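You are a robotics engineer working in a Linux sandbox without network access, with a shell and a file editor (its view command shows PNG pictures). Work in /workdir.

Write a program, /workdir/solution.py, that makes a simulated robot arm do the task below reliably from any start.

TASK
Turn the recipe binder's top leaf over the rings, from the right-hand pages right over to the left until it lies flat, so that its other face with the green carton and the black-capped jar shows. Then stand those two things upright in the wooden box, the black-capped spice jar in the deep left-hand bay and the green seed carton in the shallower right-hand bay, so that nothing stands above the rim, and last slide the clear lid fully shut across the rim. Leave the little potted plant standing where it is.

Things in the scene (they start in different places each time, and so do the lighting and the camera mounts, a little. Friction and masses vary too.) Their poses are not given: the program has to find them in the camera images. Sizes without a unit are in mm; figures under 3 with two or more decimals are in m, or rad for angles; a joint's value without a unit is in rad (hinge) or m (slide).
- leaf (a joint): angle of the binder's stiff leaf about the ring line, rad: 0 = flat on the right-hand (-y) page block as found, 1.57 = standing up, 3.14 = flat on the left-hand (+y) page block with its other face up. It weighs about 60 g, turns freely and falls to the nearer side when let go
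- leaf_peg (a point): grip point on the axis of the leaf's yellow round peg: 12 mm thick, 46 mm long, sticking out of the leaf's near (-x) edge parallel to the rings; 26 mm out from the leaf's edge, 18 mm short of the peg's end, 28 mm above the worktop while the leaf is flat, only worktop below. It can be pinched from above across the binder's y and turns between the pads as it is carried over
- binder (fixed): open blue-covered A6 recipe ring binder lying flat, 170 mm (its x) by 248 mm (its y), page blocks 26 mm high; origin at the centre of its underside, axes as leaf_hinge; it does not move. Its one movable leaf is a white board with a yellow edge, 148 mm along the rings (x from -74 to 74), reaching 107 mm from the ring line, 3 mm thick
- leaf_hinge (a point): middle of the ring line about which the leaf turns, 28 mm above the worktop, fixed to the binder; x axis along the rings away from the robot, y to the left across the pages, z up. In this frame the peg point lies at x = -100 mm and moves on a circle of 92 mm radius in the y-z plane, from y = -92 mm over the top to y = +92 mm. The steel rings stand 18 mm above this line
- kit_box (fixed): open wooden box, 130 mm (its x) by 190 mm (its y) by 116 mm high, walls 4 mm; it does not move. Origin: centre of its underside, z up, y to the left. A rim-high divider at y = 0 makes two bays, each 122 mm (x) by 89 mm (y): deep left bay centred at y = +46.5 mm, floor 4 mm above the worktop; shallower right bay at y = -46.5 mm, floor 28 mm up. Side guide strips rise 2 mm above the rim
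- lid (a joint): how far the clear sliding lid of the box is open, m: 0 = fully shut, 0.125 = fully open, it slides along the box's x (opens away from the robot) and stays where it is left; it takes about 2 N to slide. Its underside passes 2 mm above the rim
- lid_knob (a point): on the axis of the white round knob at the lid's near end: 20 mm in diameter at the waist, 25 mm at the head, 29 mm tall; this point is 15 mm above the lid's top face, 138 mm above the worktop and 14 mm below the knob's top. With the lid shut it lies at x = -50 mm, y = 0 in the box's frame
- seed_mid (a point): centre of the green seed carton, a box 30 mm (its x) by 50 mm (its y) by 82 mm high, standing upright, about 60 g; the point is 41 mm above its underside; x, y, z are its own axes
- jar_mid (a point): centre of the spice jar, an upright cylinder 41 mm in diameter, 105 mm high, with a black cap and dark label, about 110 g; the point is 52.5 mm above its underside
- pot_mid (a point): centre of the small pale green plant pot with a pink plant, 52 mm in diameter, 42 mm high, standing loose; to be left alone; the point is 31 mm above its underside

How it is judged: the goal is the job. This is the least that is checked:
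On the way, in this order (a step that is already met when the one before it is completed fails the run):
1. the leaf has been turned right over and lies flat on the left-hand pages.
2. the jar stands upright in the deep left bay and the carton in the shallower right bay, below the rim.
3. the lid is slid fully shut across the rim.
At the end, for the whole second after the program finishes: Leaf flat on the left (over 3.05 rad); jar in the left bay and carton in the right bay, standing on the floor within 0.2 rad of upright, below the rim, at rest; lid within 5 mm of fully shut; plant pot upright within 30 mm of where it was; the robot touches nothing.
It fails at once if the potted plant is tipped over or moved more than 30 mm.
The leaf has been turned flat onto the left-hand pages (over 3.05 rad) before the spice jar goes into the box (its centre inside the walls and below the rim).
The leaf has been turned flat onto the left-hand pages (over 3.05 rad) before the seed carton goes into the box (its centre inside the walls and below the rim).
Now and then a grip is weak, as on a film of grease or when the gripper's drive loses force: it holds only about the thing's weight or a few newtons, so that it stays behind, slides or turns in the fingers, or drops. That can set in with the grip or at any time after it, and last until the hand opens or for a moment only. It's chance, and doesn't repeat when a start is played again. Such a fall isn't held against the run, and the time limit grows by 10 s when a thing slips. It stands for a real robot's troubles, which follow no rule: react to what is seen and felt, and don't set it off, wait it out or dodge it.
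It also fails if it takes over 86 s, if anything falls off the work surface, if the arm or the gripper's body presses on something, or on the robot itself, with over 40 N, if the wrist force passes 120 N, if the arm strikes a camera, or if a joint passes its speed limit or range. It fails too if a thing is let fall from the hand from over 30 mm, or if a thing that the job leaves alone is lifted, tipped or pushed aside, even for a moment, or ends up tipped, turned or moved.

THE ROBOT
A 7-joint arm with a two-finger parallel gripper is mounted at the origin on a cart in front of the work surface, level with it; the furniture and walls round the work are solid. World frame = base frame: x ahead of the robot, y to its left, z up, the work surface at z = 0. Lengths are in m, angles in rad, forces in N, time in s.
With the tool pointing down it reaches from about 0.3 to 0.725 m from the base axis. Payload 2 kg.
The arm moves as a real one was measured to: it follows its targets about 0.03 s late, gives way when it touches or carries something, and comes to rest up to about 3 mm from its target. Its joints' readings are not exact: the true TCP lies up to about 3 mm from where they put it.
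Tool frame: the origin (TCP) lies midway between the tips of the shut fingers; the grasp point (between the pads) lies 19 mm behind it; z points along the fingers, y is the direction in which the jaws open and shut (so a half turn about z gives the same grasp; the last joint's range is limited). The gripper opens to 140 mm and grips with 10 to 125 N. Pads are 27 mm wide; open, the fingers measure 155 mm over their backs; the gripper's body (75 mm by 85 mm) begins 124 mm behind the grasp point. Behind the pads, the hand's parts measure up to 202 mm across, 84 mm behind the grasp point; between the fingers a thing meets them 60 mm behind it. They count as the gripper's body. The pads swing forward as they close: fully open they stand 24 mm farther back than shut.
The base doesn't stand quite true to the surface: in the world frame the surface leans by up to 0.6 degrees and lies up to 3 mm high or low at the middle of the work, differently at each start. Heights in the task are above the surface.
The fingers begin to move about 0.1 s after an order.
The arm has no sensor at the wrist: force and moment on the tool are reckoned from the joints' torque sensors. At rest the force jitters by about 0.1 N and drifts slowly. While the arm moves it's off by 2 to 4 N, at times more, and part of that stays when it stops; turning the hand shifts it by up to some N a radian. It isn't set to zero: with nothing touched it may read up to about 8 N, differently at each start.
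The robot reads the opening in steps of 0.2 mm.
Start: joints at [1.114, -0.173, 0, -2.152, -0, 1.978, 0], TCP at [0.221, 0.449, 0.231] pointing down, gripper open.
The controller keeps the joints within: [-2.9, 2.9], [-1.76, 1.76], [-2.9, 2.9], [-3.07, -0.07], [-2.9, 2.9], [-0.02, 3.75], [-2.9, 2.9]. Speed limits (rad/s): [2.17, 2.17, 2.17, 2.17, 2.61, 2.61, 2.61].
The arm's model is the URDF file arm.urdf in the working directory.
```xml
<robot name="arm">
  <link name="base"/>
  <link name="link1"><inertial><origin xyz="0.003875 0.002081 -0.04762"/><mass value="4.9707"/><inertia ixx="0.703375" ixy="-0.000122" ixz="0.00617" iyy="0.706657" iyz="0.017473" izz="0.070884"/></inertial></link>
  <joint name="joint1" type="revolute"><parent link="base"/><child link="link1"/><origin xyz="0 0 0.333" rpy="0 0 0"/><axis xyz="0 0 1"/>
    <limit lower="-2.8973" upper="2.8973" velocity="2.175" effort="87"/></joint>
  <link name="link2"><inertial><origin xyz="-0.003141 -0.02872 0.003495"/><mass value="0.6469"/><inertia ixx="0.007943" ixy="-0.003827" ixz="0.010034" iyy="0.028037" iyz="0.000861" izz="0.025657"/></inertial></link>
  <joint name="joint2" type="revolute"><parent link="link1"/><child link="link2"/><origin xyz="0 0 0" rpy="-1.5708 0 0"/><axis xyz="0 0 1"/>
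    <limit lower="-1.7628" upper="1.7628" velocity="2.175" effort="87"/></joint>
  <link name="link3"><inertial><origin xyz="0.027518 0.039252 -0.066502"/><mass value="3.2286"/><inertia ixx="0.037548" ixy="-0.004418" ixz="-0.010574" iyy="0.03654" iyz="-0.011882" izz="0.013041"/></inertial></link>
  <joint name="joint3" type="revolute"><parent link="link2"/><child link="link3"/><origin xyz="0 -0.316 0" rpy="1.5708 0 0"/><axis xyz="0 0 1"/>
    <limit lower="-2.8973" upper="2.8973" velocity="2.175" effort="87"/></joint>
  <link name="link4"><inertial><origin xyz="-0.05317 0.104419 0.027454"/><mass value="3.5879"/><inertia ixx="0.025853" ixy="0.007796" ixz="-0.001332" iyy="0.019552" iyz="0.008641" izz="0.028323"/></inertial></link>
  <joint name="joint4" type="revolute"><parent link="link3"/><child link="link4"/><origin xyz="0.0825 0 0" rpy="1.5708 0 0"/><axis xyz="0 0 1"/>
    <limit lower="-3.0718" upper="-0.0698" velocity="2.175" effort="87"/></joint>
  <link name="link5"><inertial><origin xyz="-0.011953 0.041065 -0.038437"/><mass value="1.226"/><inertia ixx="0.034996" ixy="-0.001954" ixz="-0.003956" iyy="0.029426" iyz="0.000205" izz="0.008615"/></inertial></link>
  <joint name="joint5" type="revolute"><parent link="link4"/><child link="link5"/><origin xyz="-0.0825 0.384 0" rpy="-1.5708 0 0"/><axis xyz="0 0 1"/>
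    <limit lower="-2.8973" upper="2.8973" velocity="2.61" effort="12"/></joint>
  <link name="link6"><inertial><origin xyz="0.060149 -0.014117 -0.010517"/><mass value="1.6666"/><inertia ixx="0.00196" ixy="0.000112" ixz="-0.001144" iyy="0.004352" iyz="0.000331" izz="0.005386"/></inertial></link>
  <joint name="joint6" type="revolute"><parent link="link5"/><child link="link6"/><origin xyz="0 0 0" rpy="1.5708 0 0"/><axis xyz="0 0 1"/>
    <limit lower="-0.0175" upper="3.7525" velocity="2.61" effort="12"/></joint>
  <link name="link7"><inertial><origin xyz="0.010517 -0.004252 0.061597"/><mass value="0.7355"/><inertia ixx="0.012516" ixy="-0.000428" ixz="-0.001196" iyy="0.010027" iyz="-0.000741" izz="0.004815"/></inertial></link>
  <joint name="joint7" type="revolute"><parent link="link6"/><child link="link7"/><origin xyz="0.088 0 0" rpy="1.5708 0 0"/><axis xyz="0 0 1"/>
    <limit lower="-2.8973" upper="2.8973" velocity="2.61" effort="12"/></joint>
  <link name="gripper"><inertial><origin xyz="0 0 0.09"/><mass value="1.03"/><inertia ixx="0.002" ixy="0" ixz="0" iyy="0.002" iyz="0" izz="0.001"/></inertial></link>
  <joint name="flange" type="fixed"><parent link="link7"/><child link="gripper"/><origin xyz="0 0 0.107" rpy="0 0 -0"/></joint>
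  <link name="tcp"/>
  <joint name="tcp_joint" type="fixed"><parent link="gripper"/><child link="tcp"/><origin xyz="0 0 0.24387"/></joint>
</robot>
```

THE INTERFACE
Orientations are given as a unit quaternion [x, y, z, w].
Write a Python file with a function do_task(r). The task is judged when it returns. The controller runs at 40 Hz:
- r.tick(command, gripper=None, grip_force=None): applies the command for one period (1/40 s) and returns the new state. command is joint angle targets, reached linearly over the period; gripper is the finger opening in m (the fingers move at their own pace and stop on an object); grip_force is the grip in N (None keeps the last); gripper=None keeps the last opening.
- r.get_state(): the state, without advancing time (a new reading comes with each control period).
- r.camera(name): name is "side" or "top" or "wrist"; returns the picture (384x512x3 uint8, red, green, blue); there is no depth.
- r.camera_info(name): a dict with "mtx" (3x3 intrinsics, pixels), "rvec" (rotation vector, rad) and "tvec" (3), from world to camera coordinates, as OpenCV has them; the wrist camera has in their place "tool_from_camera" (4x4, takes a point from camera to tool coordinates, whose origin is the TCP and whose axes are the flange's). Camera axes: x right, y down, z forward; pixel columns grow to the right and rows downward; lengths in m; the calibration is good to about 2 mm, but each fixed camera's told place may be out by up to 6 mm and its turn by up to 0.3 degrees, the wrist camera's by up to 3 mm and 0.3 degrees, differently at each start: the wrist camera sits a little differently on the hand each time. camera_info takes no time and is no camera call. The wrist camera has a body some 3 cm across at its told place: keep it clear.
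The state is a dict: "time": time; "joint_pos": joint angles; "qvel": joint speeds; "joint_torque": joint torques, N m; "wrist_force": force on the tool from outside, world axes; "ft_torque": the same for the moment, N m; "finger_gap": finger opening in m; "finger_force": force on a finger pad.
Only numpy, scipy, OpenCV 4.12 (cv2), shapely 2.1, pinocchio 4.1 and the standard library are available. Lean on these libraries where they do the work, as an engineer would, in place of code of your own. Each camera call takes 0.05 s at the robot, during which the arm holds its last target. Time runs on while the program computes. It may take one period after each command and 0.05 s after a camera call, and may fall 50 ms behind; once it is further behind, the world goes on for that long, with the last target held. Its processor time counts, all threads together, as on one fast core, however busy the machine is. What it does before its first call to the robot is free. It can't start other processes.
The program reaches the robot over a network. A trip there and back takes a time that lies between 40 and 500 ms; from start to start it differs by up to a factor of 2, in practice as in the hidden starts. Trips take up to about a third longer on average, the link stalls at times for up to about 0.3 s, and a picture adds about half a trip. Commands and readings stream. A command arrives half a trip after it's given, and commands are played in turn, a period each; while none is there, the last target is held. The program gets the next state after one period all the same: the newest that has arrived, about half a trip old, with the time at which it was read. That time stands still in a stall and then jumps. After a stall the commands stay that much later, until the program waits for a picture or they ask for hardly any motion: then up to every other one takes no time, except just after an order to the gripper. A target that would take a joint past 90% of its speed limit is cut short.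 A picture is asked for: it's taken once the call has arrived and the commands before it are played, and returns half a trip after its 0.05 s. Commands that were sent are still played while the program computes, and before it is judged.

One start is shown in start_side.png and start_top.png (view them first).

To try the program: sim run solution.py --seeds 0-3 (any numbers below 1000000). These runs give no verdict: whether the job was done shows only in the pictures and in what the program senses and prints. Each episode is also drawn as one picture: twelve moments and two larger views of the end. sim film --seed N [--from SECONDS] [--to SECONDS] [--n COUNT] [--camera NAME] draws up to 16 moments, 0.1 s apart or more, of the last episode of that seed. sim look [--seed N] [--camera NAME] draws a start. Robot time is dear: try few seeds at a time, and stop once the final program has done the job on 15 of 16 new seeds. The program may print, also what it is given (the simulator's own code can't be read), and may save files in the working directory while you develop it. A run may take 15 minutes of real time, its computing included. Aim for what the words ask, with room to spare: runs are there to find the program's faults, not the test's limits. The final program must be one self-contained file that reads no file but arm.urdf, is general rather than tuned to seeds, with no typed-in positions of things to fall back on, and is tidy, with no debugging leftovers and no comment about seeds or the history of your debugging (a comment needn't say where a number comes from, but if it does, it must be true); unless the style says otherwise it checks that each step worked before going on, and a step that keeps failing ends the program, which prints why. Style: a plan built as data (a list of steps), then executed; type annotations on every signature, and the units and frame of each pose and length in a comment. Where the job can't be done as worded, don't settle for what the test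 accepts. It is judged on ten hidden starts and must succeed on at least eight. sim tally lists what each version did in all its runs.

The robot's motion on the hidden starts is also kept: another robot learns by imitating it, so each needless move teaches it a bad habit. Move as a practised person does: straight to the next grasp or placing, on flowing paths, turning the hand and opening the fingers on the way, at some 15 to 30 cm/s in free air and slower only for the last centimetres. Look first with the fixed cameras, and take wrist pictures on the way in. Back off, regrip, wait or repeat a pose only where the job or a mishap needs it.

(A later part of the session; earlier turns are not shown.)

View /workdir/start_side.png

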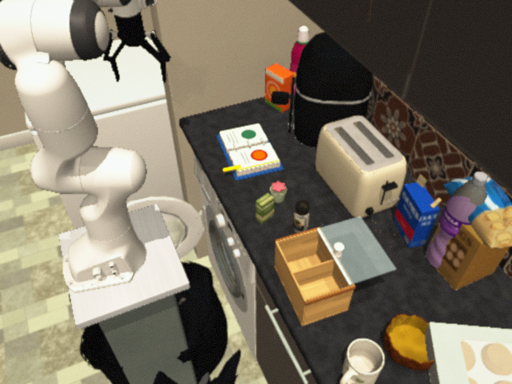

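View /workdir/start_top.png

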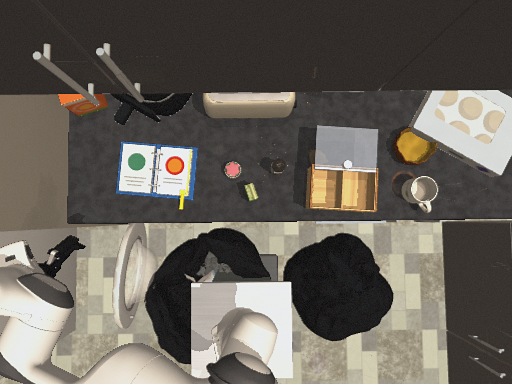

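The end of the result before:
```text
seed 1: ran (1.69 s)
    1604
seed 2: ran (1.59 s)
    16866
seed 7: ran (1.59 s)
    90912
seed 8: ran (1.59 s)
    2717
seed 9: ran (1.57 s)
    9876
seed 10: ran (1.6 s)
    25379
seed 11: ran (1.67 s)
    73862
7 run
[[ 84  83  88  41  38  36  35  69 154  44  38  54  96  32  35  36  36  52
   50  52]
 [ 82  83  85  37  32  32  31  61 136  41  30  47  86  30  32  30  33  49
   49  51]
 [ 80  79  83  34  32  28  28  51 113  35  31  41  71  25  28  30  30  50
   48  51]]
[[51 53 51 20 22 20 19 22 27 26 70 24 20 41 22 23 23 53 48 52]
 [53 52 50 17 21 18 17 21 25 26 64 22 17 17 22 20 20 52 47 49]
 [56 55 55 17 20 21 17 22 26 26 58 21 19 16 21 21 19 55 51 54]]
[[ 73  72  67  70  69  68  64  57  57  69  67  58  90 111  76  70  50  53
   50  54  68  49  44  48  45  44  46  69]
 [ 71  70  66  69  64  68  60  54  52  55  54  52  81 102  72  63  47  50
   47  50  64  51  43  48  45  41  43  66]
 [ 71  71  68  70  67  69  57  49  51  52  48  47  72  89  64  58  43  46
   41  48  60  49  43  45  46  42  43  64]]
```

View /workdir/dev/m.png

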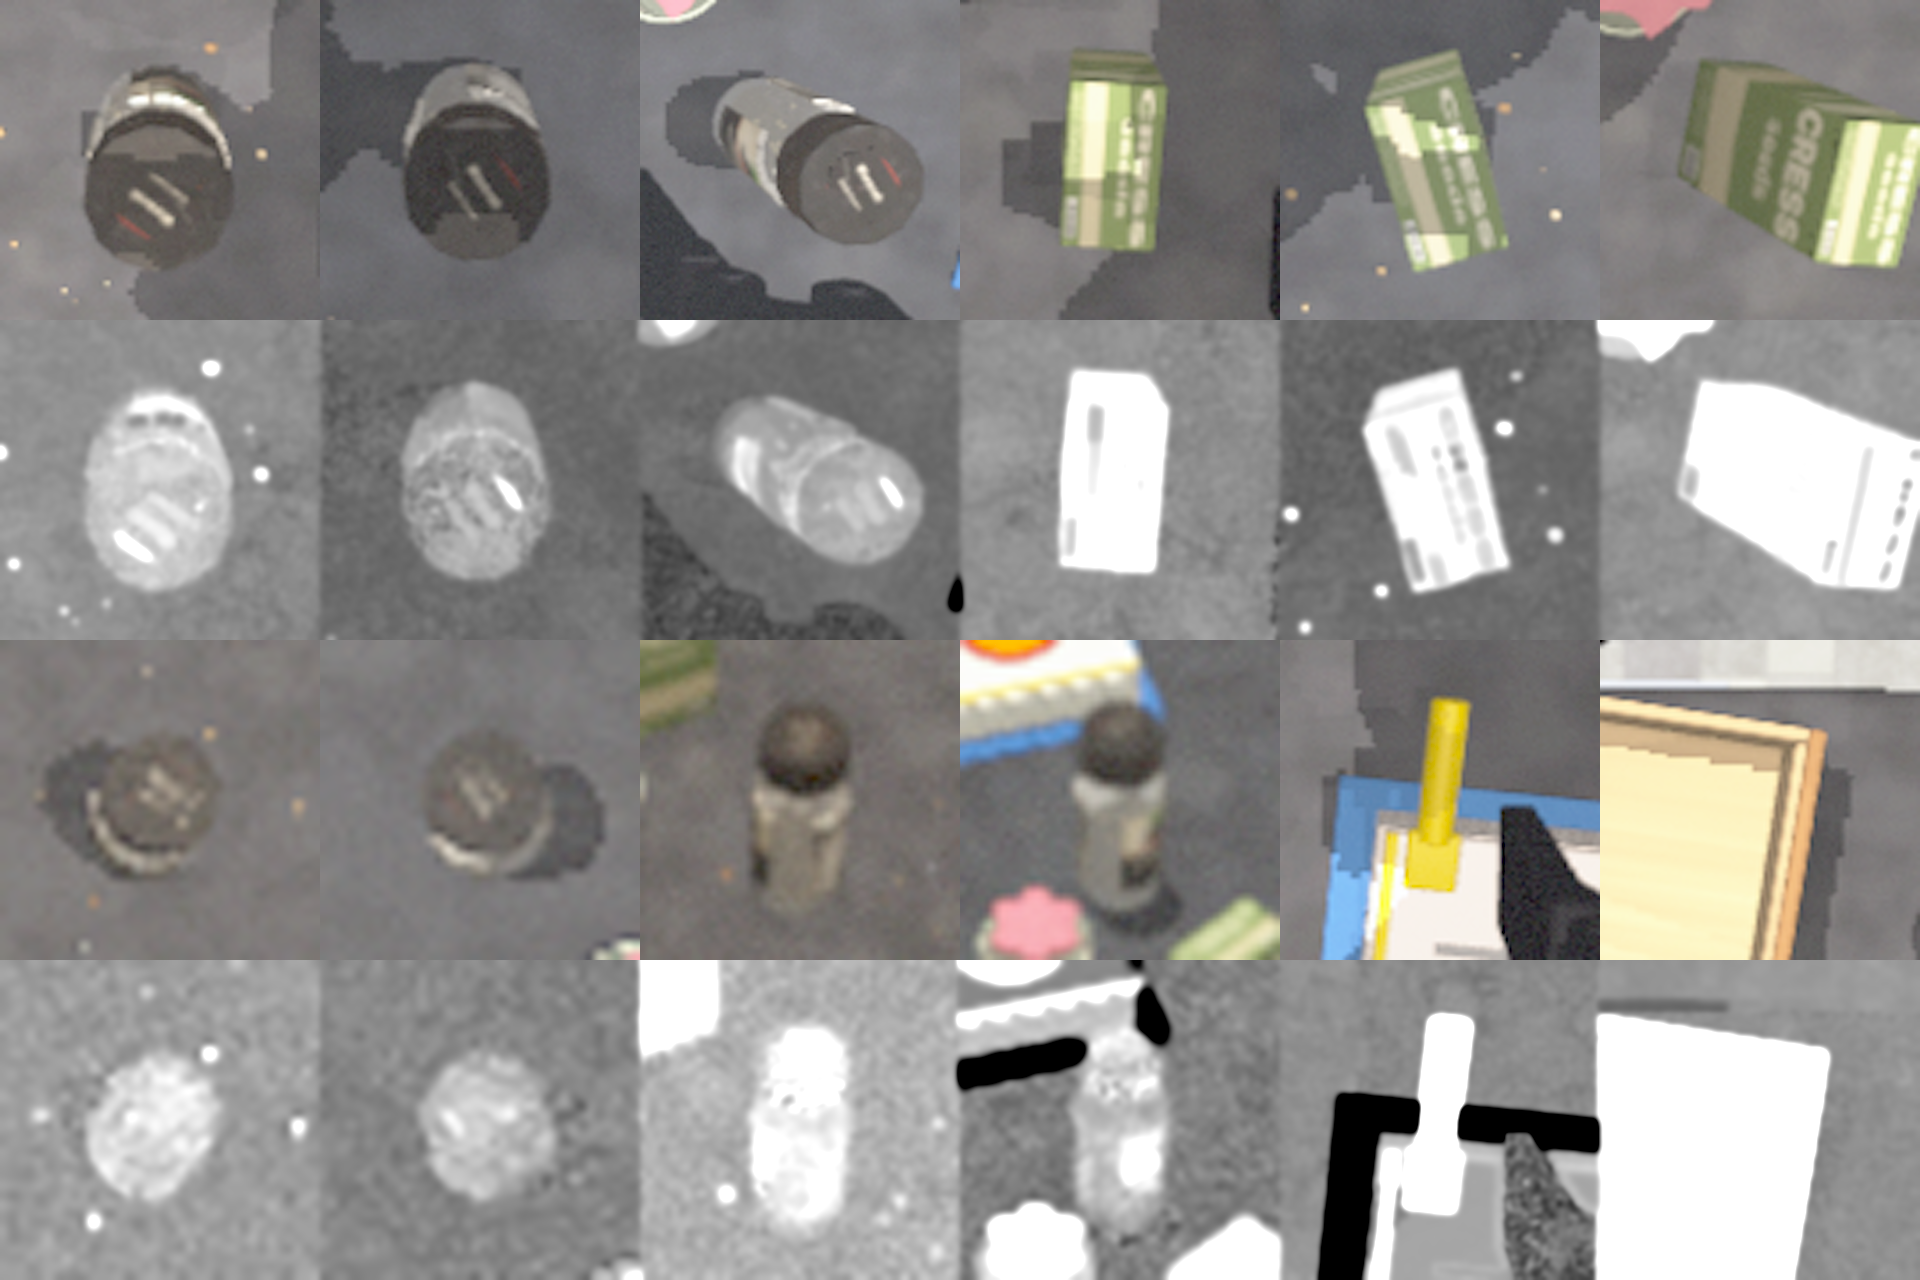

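```bash
cd /workdir; cat > dev/chroma.py <<'E'
import cv2,numpy as np,pickle,glob
np.set_printoptions(precision=2,suppress=True,linewidth=200)
def ch(im,roi):
  l=np.log(cv2.GaussianBlur(im.astype(np.float32),(0,0),.7)+4)
  w=l[...,0]-l[...,2]; g=l[...,1]-l[...,0]
  k=(im[roi].max(2)<115)&(im[roi].max(2)>35)
  print(np.median(w[roi][k]).round(2),np.median(g[roi][k]).round(2),np.median(im[roi][k],0),end=' | ')
  return w-np.median(w[roi][k]),g-np.median(g[roi][k])
def vis(w,g): return np.dstack([128-300*w,128+500*g+100*w,128+300*w]).clip(0,255).astype('uint8')
T=[];S=[]
for f in sorted(glob.glob('dev/data/s*.pk')):
  o=pickle.load(open(f,'rb'))[1]
  T.append(vis(*ch(o[1][1],np.s_[120:210,100:400]))[80:240,60:460]); S.append(vis(*ch(o[0][1],np.s_[130:230,230:330]))[100:340,110:510]);print()
im=np.vstack([np.hstack(X[i:i+3]) for X in (T,S) for i in (0,3,6)])
W=[]
for f in sorted(glob.glob('dev/data/su*.pk')):
  o=pickle.load(open(f,'rb'))[1]
  W.append(np.hstack([vis(*ch(o[i][1],np.s_[120:200,100:450]))[50:290,50:450] for i in (3,5,6)]))
  print('finger',o[3][1][350,250],o[3][1][230,215],o[3][1][240,195])
cv2.imwrite('dev/m.png',cv2.resize(np.vstack([im]+W),None,fx=1.2,fy=1.2))
for f,pts in (('10926',[(3,277,185,'peg'),(3,300,203,'blue'),(3,40,205,'pink'),(4,275,190,'carton'),(4,265,190,'cartonstripe'),(6,460,225,'cside'),(6,452,215,'csidestripe'),(6,110,140,'wood dark'),(6,150,150,'wood lit'),(6,120,250,'lid'),(6,160,230,'knob'),(4,55,205,'stain'),(6,410,175,'pot')]),('94576',[(3,250,175,'peg'),(3,228,200,'blue'),(4,213,130,'pink'),(6,180,180,'wood dark'),(6,250,205,'wood lit'),(7,250,260,'lid'),(7,268,210,'knob'),(7,240,215,'lidshade'),(7,230,196,'strip'),(6,60,90,'floor')])):
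  o=pickle.load(open(f'dev/data/survey_{f}.pk','rb'))[1]
  for i,u,v,n in pts:
    w,g=ch(o[i][1],np.s_[120:200,100:450]); print(n,o[i][1][v,u],w[v,u].round(2),g[v,u].round(2))
E
python3 dev/chroma.py
```

View /workdir/dev/m.png

```text
0.08 -0.05 [69. 65. 62.] | 0.11 -0.06 [53. 50. 47.] | 
0.04 -0.04 [69. 67. 66.] | 0.01 -0.02 [53. 52. 52.] | 
0.08 -0.07 [71. 67. 65.] | 0.21 -0.1 [68. 61. 55.] | 
0.11 -0.07 [74. 69. 66.] | 0.2 -0.09 [68. 63. 55.] | 
0.01 -0.03 [64. 61. 62.] | 0.12 -0.06 [63. 60. 56.] | 
0.01 -0.03 [68. 66. 67.] | 0.02 -0.02 [61. 60. 60.] | 
0.03 -0.03 [65. 62. 62.] | 0.08 -0.05 [63. 60. 58.] | 
0.07 -0.06 [72. 68. 66.] | 0.13 -0.08 [62. 57. 54.] | 
0.02 -0.03 [68. 66. 66.] | 0.0 -0.01 [54. 54. 54.] | 
0.04 -0.05 [73. 69. 70.] | 0.04 -0.05 [77. 72. 57.] | 0.04 -0.05 [64. 58. 45.] | finger [9 6 7] [15 16 19] [13 10 15]
-0.05 -0.01 [57. 56. 60.] | -0.05 -0.0 [69. 69. 71.] | -0.05 -0.01 [79. 78. 82.] | finger [11 13 16] [11 15 16] [17 17 18]
0.04 -0.05 [73. 69. 70.] | peg [203 161  24] 2.15 -0.18
0.04 -0.05 [73. 69. 70.] | blue [14 15 16] -0.24 0.09
0.04 -0.05 [73. 69. 70.] | pink [253 174 182] 0.28 -0.32
0.04 -0.05 [66. 63. 63.] | carton [143 157  84] 0.42 0.11
0.04 -0.05 [66. 63. 63.] | cartonstripe [250 245 192] 0.23 0.03
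0.04 -0.05 [64. 58. 45.] | cside [48 55 28] 0.45 0.17
0.04 -0.05 [64. 58. 45.] | csidestripe [83 75 52] 0.39 -0.03
0.04 -0.05 [64. 58. 45.] | wood dark [88 67 44] 0.6 -0.21
0.04 -0.05 [64. 58. 45.] | wood lit [252 243 167] 0.36 0.02
0.04 -0.05 [64. 58. 45.] | lid [187 190 202] -0.12 0.07
0.04 -0.05 [64. 58. 45.] | knob [251 253 254] -0.05 0.06
0.04 -0.05 [66. 63. 63.] | stain [59 51 44] 0.23 -0.1
0.04 -0.05 [64. 58. 45.] | pot [111 110  87] 0.19 0.04
-0.05 -0.01 [57. 56. 60.] | peg [251 233  13] 2.9 -0.08
-0.05 -0.01 [57. 56. 60.] | blue [59 73 96] -0.35 0.18
-0.04 -0.0 [55. 55. 57.] | pink [119  62  70] 0.55 -0.62
-0.05 -0.01 [79. 78. 82.] | wood dark [162 123  91] 0.61 -0.26
-0.05 -0.01 [79. 78. 82.] | wood lit [253 228 164] 0.47 -0.1
-0.04 -0.01 [73. 73. 76.] | lid [172 184 196] -0.08 0.07
-0.04 -0.01 [73. 73. 76.] | knob [173 169 164] 0.1 -0.01
-0.04 -0.01 [73. 73. 76.] | lidshade [173 188 196] -0.08 0.09
-0.04 -0.01 [73. 73. 76.] | strip [171 169 163] 0.09 -0.0
-0.05 -0.01 [79. 78. 82.] | floor [244 235 220] 0.15 -0.03
```

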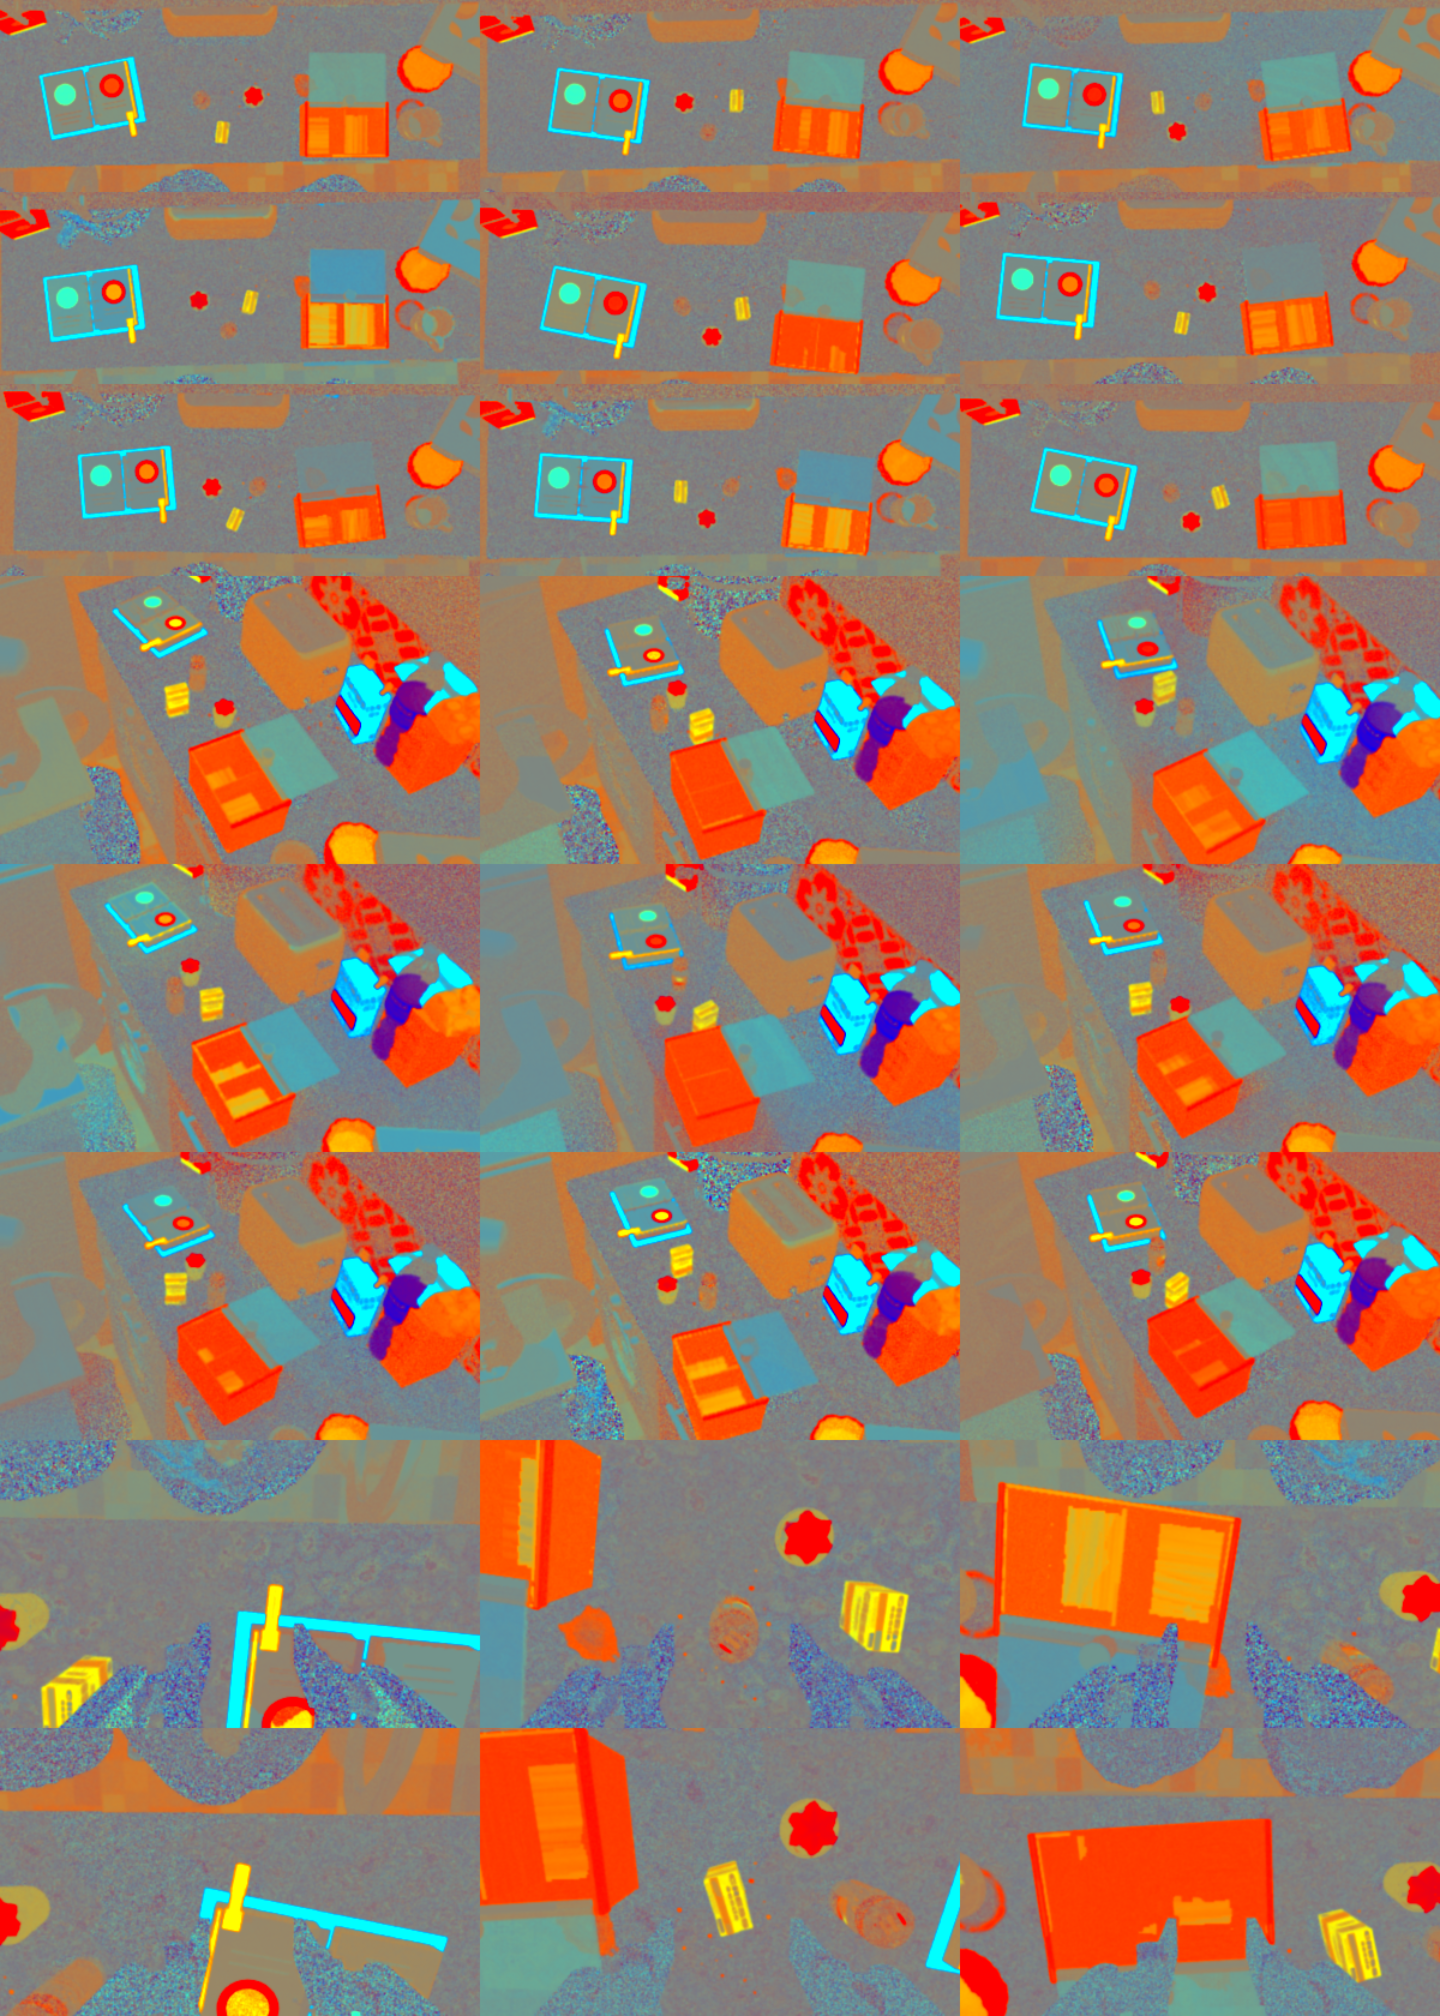

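```bash
cd /workdir; cat > dev/p1.py <<'E'
"""Turn the binder's leaf, stand the jar and the carton in the box, and slide its lid shut.

Units are m, rad, s and N. A pose is a 4x4 matrix that takes points from a thing's own frame to
the world (robot base) frame, and a position is in the world frame, unless a comment says
otherwise. Tool frame: origin at the TCP, z along the fingers, y along the jaws' travel.
"""
from dataclasses import dataclass, field
from functools import partial
from itertools import product
from typing import Any, Callable, Optional, Sequence

import cv2
import numpy as np
import pinocchio as pin
from scipy.ndimage import gaussian_filter1d
from shapely import MultiPoint, Point

Array = np.ndarray
UP = np.array([0.0, 0.0, 1.0])  # world frame


class Mishap(Exception):
    """A step went wrong; `redo` names an earlier step if that one has to be done again."""

    def __init__(self, reason: str, redo: Optional[str] = None) -> None:
        super().__init__(reason)
        self.redo = redo


# --------------------------------------------------------------------------------- geometry

def turn_z(angle: float) -> Array:
    """Rotation by `angle` (rad) about z."""
    return pin.exp3(angle * UP)


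def make_pose(position: Sequence[float], rotation: Array) -> Array:
    """Pose from a position (m) and a rotation given in one and the same frame."""
    pose = np.eye(4)
    pose[:3, :3], pose[:3, 3] = rotation, position
    return pose


def apply(pose: Array, points: Any) -> Array:
    """Take points (m) from the pose's own frame to its parent frame."""
    return np.asarray(points) @ pose[:3, :3].T + pose[:3, 3]


def unapply(pose: Array, points: Any) -> Array:
    """Take points (m) from the pose's parent frame to its own frame."""
    return (np.asarray(points) - pose[:3, 3]) @ pose[:3, :3]


def heading(pose: Array) -> float:
    """Direction of the pose's x axis about the world's z (rad)."""
    return float(np.arctan2(pose[1, 0], pose[0, 0]))


def fold(angle: float) -> float:
    """The angle (rad) brought to within a quarter turn of zero by half turns."""
    return (angle + np.pi / 2) % np.pi - np.pi / 2


def block(x: Sequence[float], y: Sequence[float], z: Sequence[float]) -> Array:
    """All points with the given coordinates (m, any frame): a block's corners, or a grid."""
    return np.array(list(product(x, y, z)))


def turned_shape(profile: Sequence[tuple[float, float]]) -> Array:
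    """Points on a round body about its own z, from (radius, z) pairs in m."""
    angles = np.linspace(0, 2 * np.pi, 24, endpoint=False)
    return np.array([(r * np.cos(a), r * np.sin(a), z) for r, z in profile for a in angles])


# Binder, m in the binder's frame.
HINGE_Z = 0.028
PEG_X = -0.100
PEG_SWING = 0.092  # radius of the peg's circle about the ring line
COVER = block((-0.085, 0.085), (-0.124, 0.124), (0.0, 0.003))
PEG = turned_shape([(0.006, -0.018), (0.006, 0.028)])[:, ::-1]  # about the peg's grip point

# Box, m in the box's frame.
RIM_Z = 0.116
BOX = np.vstack([block((-0.065, 0.065), (-0.095, 0.095), (0.0, RIM_Z)),
                 block((-0.065, 0.065), (-0.099, 0.099), (0.108, 0.118))])  # guide strips
LID_TOP_Z = 0.123
LID_EDGE_X = -0.065  # near edge of the shut lid
KNOB = np.array([-0.050, 0.0, 0.138])  # with the lid shut

# Plant, m above the worktop.
PLANT_Z = 0.055


def peg_point(leaf_angle: float) -> Array:
    """The peg's grip point (m, binder frame) with the leaf at the given angle (rad)."""
    return np.array([PEG_X, -PEG_SWING * np.cos(leaf_angle),
                     HINGE_Z + PEG_SWING * np.sin(leaf_angle)])


def finger_blocks(gap: float) -> list[Array]:
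    """Blocks round the two pads and their linkages (m, tool frame) at an opening of `gap` m."""
    tip = -0.024 * (gap / 0.14) ** 2
    pad = block((-0.015, 0.015), (gap / 2 - 0.001, gap / 2 + 0.011), (tip - 0.08, tip + 0.002))
    links = block((-0.021, 0.021), (gap / 2 - 0.001, gap / 4 + 0.066), (-0.16, tip - 0.068))
    return [part * (1, side, 1) for part in (pad, links) for side in (-1, 1)]


# ----------------------------------------------------------------------------------- vision

# The part of the worktop within the arm's reach (m, world frame).
WORK_X, WORK_Y = (0.34, 0.66), (-0.48, 0.48)
WORK_GRID = block(np.linspace(*WORK_X, 20), np.linspace(*WORK_Y, 60), [0.0])


class View:
    """A picture with its camera's pose, and its colours in a form that shadows don't change.

    `warm` is log(red / blue) and `green` is log(green / red), both less the worktop's own.
    """

    def __init__(self, picture: Array, matrix: Array, pose: Array) -> None:
        self.matrix, self.pose = matrix, pose  # intrinsics (pixels); camera to world
        self.rgb = cv2.GaussianBlur(picture.astype(np.float32), (3, 3), 0.6)
        red, green, blue = cv2.split(self.rgb)
        self.value = cv2.max(cv2.max(red, green), blue)
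        self.warm = cv2.log((red + 4) / (blue + 4))
        self.green = cv2.log((green + 4) / (red + 4))
        self.clear = np.ones(picture.shape[:2], np.float32)  # 0 where the view is blocked
        pixels = self.project(WORK_GRID)
        value = sample(self.value, pixels)
        worktop = pixels[(value > 32) & (value < 115) & (abs(sample(self.warm, pixels)) < 0.3)]
        if len(worktop) > 10:
            self.warm -= np.median(sample(self.warm, worktop))
            self.green -= np.median(sample(self.green, worktop))

    def project(self, points: Array) -> Array:
        """Pixels (column, row) of world points (m)."""
        rays = unapply(self.pose, points) @ self.matrix.T
        return rays[..., :2] / np.maximum(rays[..., 2:], 1e-3)

    def lift(self, pixels: Array, height: float) -> Array:
        """World points (m) at which the pixels' rays meet the plane z = `height` (m)."""
        rays = np.c_[pixels, np.ones(len(pixels))] @ np.linalg.inv(self.matrix).T
        rays = rays @ self.pose[:3, :3].T
        return self.pose[:3, 3] + rays * (height - self.pose[2, 3]) / rays[:, 2:]

    def scale(self, point: Array) -> float:
        """Pixels per m at a world point (m)."""
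        return float(self.matrix[0, 0] / max(unapply(self.pose, point)[2], 0.05))

    def silhouette(self, points: Array) -> Array:
        """Mask of the convex body spanned by world points (m)."""
        mask = np.zeros(self.value.shape, np.uint8)
        pixels = np.round(self.project(points)).astype(np.int32)
        return cv2.fillConvexPoly(mask, cv2.convexHull(pixels), 1) > 0

    def hide(self, points: Array) -> None:
        """Disregard what lies behind the convex body spanned by world points (m)."""
        self.clear[self.silhouette(points)] = 0


Colour = Callable[[View], Array]


def sample(image: Array, pixels: Array) -> Array:
    """Interpolated values of a float image at pixels (column, row); 0 outside the image."""
    grid = pixels.reshape(len(pixels), -1, 2).astype(np.float32)
    values = cv2.remap(image, grid, None, cv2.INTER_LINEAR)
    return values.reshape(pixels.shape[:-1] + image.shape[2:])


def morph(mask: Array, operation: int, size: int) -> Array:
    """A morphological operation on a mask with a square of `size` pixels."""
    return cv2.morphologyEx(mask.astype(np.uint8), operation, np.ones((size, size), np.uint8)) > 0


def is_blue(view: View) -> Array:
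    return view.warm < -0.35


def is_yellow(view: View) -> Array:
    return (view.warm > 0.9) & (view.green > -0.3) & (view.value > 60)


def is_pink(view: View) -> Array:
    return (view.green < -0.2) & (view.warm + view.green < 0.08) & (view.value > 70)


def is_wood(view: View) -> Array:
    return (view.warm > 0.33) & (view.value > 35) & ((view.green < -0.08) | (view.value > 225))


def is_white(view: View) -> Array:
    return (abs(view.warm) < 0.22) & (view.value > 105)


def is_carton(view: View) -> Array:
    """The carton's green, and the cream print that lies next to it."""
    green = (view.green > 0.08) & (view.warm > 0.2) & (view.value > 30)
    cream = (view.green > -0.08) & (view.warm + view.green > 0.13) & (view.value > 30)
    return morph(morph(green, cv2.MORPH_DILATE, 15) & cream, cv2.MORPH_CLOSE, 3)


def is_jar(view: View) -> Array:
    """Cap, glass and label are all a little warmer than the worktop, and less so than wood."""
    warm = cv2.medianBlur(view.warm, 3)
    mask = (warm > 0.065) & (warm < 0.4) & (cv2.medianBlur(view.green, 3) < 0.08)
    return morph(morph(mask, cv2.MORPH_CLOSE, 3), cv2.MORPH_OPEN, 5)


@dataclass(frozen=True)
class Blob:
    """A patch of one colour, laid on a level plane."""

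    centre: Array  # m, world frame
    length: float  # m
    width: float  # m
    direction: float  # of the long side, rad about the world's z


def find_blobs(view: View, mask: Array, height: float) -> list[Blob]:
    """The mask's patches within the work area, taken to lie at world z = `height` (m)."""
    blobs = []
    for contour in cv2.findContours(mask.astype(np.uint8), cv2.RETR_EXTERNAL,
                                    cv2.CHAIN_APPROX_SIMPLE)[0]:
        if cv2.contourArea(contour) < 30:
            continue
        outline = view.lift(contour[:, 0], height)[:, :2].astype(np.float32)
        (x, y), (a, b), degrees = cv2.minAreaRect(outline)
        if WORK_X[0] < x < WORK_X[1] and WORK_Y[0] < y < WORK_Y[1]:
            direction = fold(np.radians(degrees) + (0.0 if a > b else np.pi / 2))
            blobs.append(Blob(np.array([x, y, height]), max(a, b), min(a, b), direction))
    return blobs


def best_blob(blobs: list[Blob], length: float, width: float, name: str) -> Blob:
    """The blob nearest in size to `length` by `width` (m)."""
    misfits = [abs(np.log(b.length / length)) + abs(np.log(b.width / width)) for b in blobs]
    if not blobs or min(misfits) > 0.8:
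        raise Mishap(f"the {name} is not to be seen")
    return blobs[int(np.argmin(misfits))]


def outline_of(view: View, points: Array) -> tuple[Array, Array]:
    """World points (m) along a convex body's outline, and its outward normals in the picture."""
    pixels = view.project(points)
    ring = cv2.convexHull(pixels.astype(np.float32), returnPoints=False)[:, 0]
    ring = np.r_[ring, ring[0]]
    sides = np.diff(pixels[ring], axis=0)
    lengths = np.linalg.norm(sides, axis=1) + 1e-9
    ends = np.cumsum(lengths)
    count = int(np.clip(ends[-1] / 2, 24, 120))
    along = (np.arange(count) + 0.5) * ends[-1] / count
    side = np.searchsorted(ends, along)
    left = ((ends[side] - along) / lengths[side])[:, None]
    normals = sides[side, ::-1] * (1, -1) / lengths[side, None]
    return left * points[ring[side]] + (1 - left) * points[ring[side + 1]], normals


def find_edges(view: View, mask: Array, pixels: Array, normals: Array,
               reach: int) -> tuple[Array, Array, Array]:
    """Search `reach` pixels along each normal for the place where the mask ends.

    Returns the offsets (pixels), whether an edge was found, and whether the view there is clear.
    """
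    steps = np.arange(-reach - 2, reach + 2) + 0.5
    inside = sample(mask, pixels[:, None] + steps[:, None] * normals[:, None])
    drop = (inside[:, :-3] + inside[:, 1:-2] - inside[:, 2:-1] - inside[:, 3:]) / 2
    best = np.argmax(drop - 0.3 * abs(np.arange(-reach, reach + 1)) / reach, axis=1)
    found = drop[np.arange(len(best)), best] > 0.6
    across = (best - reach)[:, None] + np.arange(-2, 3)
    spots = pixels[:, None] + across[..., None] * normals[:, None]
    colours = sample(view.rgb, spots)
    colours = colours - colours[:, -1:]
    contrast = np.sum(colours[:, 0] ** 2, axis=1)
    share = np.einsum("nkc,nc->nk", colours, colours[:, 0]) / (contrast[:, None] + 1)
    subpixel = np.where(contrast > 30 ** 2, np.clip(share, 0, 1).sum(axis=1) - 2.5, 0.0)
    clear = (sample(view.clear, spots).min(axis=1) > 0.9) & (sample(view.clear, pixels) > 0.9)
    return best - reach + subpixel, found & clear, clear


def fit(views: Sequence[View], colour: Colour, shape: Array, guess: Array,
        slack: Sequence[float], x_max: float = np.inf) -> tuple[Array, float]:
    """Move a convex shape (m, own frame) from the pose `guess` until its outline fits the views.

    `slack` is how far off the guess may be: x, y, z (m) and turns about them (rad), world axes.
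    The outline beyond the shape's own x = `x_max` (m) is left out. Returns the pose and the share
    of the visible outline that lies on an edge of the colour.
    """
    masks = [view.mask(colour) for view in views]
    pose, moved, support = guess.copy(), np.zeros(6), 0.0
    prior = np.diag(1 / np.maximum(slack, 1e-6) ** 2)
    for span in (0.018, 0.012, 0.007, 0.004, 0.003):  # search distance, m
        normal, gradient, hits, seen = prior.copy(), -prior @ moved, 0, 0
        for view, mask in zip(views, masks):
            points, normals = outline_of(view, apply(pose, shape))
            pixels = view.project(points)
            reach = max(3, round(span * view.scale(pose[:3, 3])))
            offsets, found, clear = find_edges(view, mask, pixels, normals, reach)
            wanted = unapply(pose, points)[:, 0] < x_max
            nudged = view.project(points[:, None] + 1e-4 * np.eye(3)) - pixels[:, None]
            shift = np.einsum("nkc,nc->nk", nudged, normals) / 1e-4
            jacobian = np.hstack([shift, np.cross(points - pose[:3, 3], shift)])
            weights = 0.25 * (found & wanted) / (1 + (2.5 * offsets / reach) ** 2)
            normal += jacobian.T @ (weights[:, None] * jacobian)
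            gradient += jacobian.T @ (weights * offsets)
            hits += np.sum(found & wanted & (abs(offsets) < 1.8))
            seen += np.sum(clear & wanted)
        step = np.linalg.solve(normal, gradient)
        pose = make_pose(pose[:3, 3] + step[:3], pin.exp3(step[3:]) @ pose[:3, :3])
        moved += step
        support = hits / max(seen, 12)
    return pose, float(support)
E
python3 - <<'E'
s=open('/workdir/dev/p1.py').read()
s=s.replace('''    def hide(self''','''    def mask(self, colour: Callable[["View"], Array]) -> Array:
        """1.0 where the picture has the colour and 0.0 elsewhere."""
        if colour not in self.masks:
            self.masks[colour] = colour(self).astype(np.float32)
        return self.masks[colour]

    def hide(self''').replace('''        pixels = self.project(WORK_GRID)''','''        self.masks: dict[Callable, Array] = {}
        pixels = self.project(WORK_GRID)''')
open('/workdir/dev/p1.py','w').write(s)
E
cat > dev/t1.py <<'E'
import sys,glob,pickle,time; sys.path.insert(0,'dev')
from p1 import *
np.set_printoptions(precision=4,suppress=True,linewidth=200)
def mk(info,o,gap=None):
    c,im,T=o; i=info[c]
    if c=='wrist':
        v=View(im,i['mtx'],T@i['tool_from_camera'])
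        for b in finger_blocks(gap): v.hide(apply(T,b))
    else: v=View(im,i['mtx'],np.linalg.inv(make_pose(i['tvec'],pin.exp3(i['rvec']))))
    v.im=cv2.resize((255*(im[:,:,::-1]/255)**.7*(0.6+.4*v.clear[...,None])+(1-v.clear[...,None])*[40,0,0]).astype('uint8'),None,fx=4,fy=4,interpolation=cv2.INTER_CUBIC); return v
tiles=[]
def show(n,v,shape,res):
    p,s=res; print(f'  {n:10s}',p[:3,3],round(heading(p),3),round(s,2))
    pts,_=outline_of(v,apply(p,shape)); px=(v.project(pts)+.5)*4-.5; im=v.im.copy()
    for u in px: cv2.circle(im,tuple(np.round(u).astype(int)),1,(255,0,255),-1)
    c=(px.max(0)+px.min(0))/2; h=int((px.max(0)-px.min(0)).max()*1.15+30)
    tiles.append(cv2.resize(cv2.getRectSubPix(im,(h,h),tuple(map(float,c))),(380,380),interpolation=cv2.INTER_AREA)); return p
JAR=turned_shape([(.0205,-.0525),(.0205,.025),(.018,.0525)]); CAR=block((-.015,.015),(-.025,.025),(-.041,.041))
FL=(.02,.02,0,0,0,.2); FZ=(.02,.02,.004,0,0,.1)
for f in sorted(glob.glob('dev/data/s*.pk')):
    info,o=pickle.load(open(f,'rb')); print(f); side,top=mk(info,o[0]),mk(info,o[1])
    n=len(tiles)
    b=best_blob(find_blobs(top,morph(is_blue(top),cv2.MORPH_CLOSE,9),0),.248,.17,'binder')
    B=show('binder',top,COVER,fit([top],is_blue,COVER,make_pose(b.centre,turn_z(fold(b.direction+np.pi/2))),FL))
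    b=best_blob(find_blobs(top,morph(is_wood(top),cv2.MORPH_OPEN,9),RIM_Z),.2,.125,'box')
    X=show('box',top,BOX,fit([top],is_wood,BOX,make_pose(b.centre*(1,1,0),turn_z(fold(b.direction+np.pi/2))),FL,.04)); print(b)
    show('box side',side,BOX,fit([side],is_wood,BOX,X,FL,.04))
    b=best_blob(find_blobs(top,is_carton(top),.08),.05,.03,'c')
    C=show('carton',top,CAR,fit([top],is_carton,CAR,make_pose(b.centre-.039*UP,turn_z(b.direction+np.pi/2)),FL))
    bs=find_blobs(top,is_jar(top),.07); print([(b.centre[:2],round(b.length,3),round(b.width,3)) for b in bs])
    b=best_blob(bs,.041,.041,'j')
    J=show('jar',top,JAR,fit([top],is_jar,JAR,make_pose(b.centre-.0175*UP,np.eye(3)),(.02,.02,0,0,0,0)))
    show('jar side',side,JAR,fit([side],is_jar,JAR,J,(.02,.02,0,0,0,0)))
    if len(o)<3: del tiles[n:]; continue
    del tiles[n:n+2]; del tiles[n+1:n+3]
    W=[mk(info,x,g) for x,g in zip(o[3:8],(.05,.08,.07,.041,.06))]
    t=time.time(); r=fit(W[:1],is_blue,COVER,B,FZ); print(time.time()-t)
    B=show('w binder',W[0],COVER,r)
    P=B@make_pose(peg_point(0),np.eye(3)); print('     peg pred',P[:3,3]); show('w peg',W[0],PEG,fit(W[:1],is_yellow,PEG,P,(.01,.01,0,0,0,0),.015))
    for v in W[1:3]: show('w jar',v,JAR,fit([v],is_jar,JAR,J,(.02,.02,0,0,0,0))); show('w carton',v,CAR,fit([v],is_carton,CAR,C,FL))
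    for v in W[3:]: show('w box',v,BOX,fit([v],is_wood,BOX,X,FZ,.04))
cv2.imwrite('dev/m.png',np.vstack([np.hstack(tiles[i:i+5]) for i in range(0,20,5)]))
E
python3 dev/t1.py
```

View /workdir/dev/m.png

```text
dev/data/snap_1604.pk
  binder     [ 0.5134  0.3124 -0.    ] 0.179 0.97
  box        [ 0.4168 -0.3222  0.    ] -0.029 0.92
Blob(centre=array([ 0.4098, -0.3166,  0.116 ]), length=0.21142780780792236, width=0.11537070572376251, direction=np.float64(1.5513928014086882))
  box side   [ 0.4214 -0.3352  0.    ] -0.035 1.0
  carton     [ 0.4174 -0.024   0.041 ] 1.428 1.0
[(array([ 0.4163, -0.0227]), 0.054, 0.033), (array([ 0.478 , -0.3932]), 0.072, 0.012), (array([ 0.48  , -0.2885]), 0.09, 0.012), (array([0.4979, 0.0265]), 0.042, 0.039), (array([ 0.5292, -0.2238]), 0.054, 0.036), (array([ 0.4187, -0.0604]), 1.542, 1.141)]
  jar        [0.5002 0.0275 0.0525] -0.0 1.0
  jar side   [0.5051 0.0148 0.0525] 0.0 0.93
dev/data/snap_16866.pk
  binder     [0.5168 0.2559 0.    ] -0.165 0.97
  box        [ 0.4374 -0.3078  0.    ] -0.137 0.99
Blob(centre=array([ 0.4251, -0.3028,  0.116 ]), length=0.21102023124694824, width=0.11525813490152359, direction=np.float64(1.4414191620905203))
  box side   [ 0.4342 -0.3037  0.    ] -0.139 0.99
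  carton     [ 0.5133 -0.1092  0.041 ] 1.493 1.0
[(array([ 0.4342, -0.0346]), 0.04, 0.037), (array([ 0.5131, -0.1088]), 0.055, 0.034), (array([ 0.5434, -0.2244]), 0.043, 0.024), (array([ 0.4399, -0.0436]), 1.597, 1.174)]
  jar        [ 0.4357 -0.0341  0.0525] 0.0 1.0
  jar side   [ 0.4347 -0.0258  0.0525] 0.0 0.85
dev/data/snap_25379.pk
  binder     [ 0.5291  0.2495 -0.    ] -0.142 0.97
  box        [ 0.4272 -0.3471  0.    ] 0.101 0.87
Blob(centre=array([ 0.4196, -0.3419,  0.116 ]), length=0.21519878506660461, width=0.1153198629617691, direction=np.float64(-1.4846069214414137))
  box side   [ 0.4264 -0.3426  0.    ] 0.1 1.0
  carton     [0.5122 0.0211 0.041 ] 1.651 1.0
[(array([ 0.3781, -0.2355]), 0.021, 0.015), (array([0.3923, 0.1437]), 0.031, 0.015), (array([0.4537, 0.1058]), 0.037, 0.031), (array([ 0.5093, -0.0945]), 0.037, 0.037), (array([0.5111, 0.0218]), 0.052, 0.037), (array([ 0.5332, -0.2319]), 0.056, 0.04), (array([0.5657, 0.2652]), 0.043, 0.031)]
  jar        [ 0.511  -0.0968  0.0525] -0.0 0.96
  jar side   [ 0.5124 -0.0861  0.0525] 0.0 0.83
dev/data/snap_2717.pk
  binder     [ 0.5125  0.3067 -0.    ] 0.113 0.97
Traceback (most recent call last):
  File "/workdir/dev/t1.py", line 25, in <module>
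    b=best_blob(find_blobs(top,morph(is_wood(top),cv2.MORPH_OPEN,9),RIM_Z),.2,.125,'box')
  File "/workdir/dev/p1.py", line 247, in best_blob
    raise Mishap(f"the {name} is not to be seen")
p1.Mishap: the box is not to be seen
```

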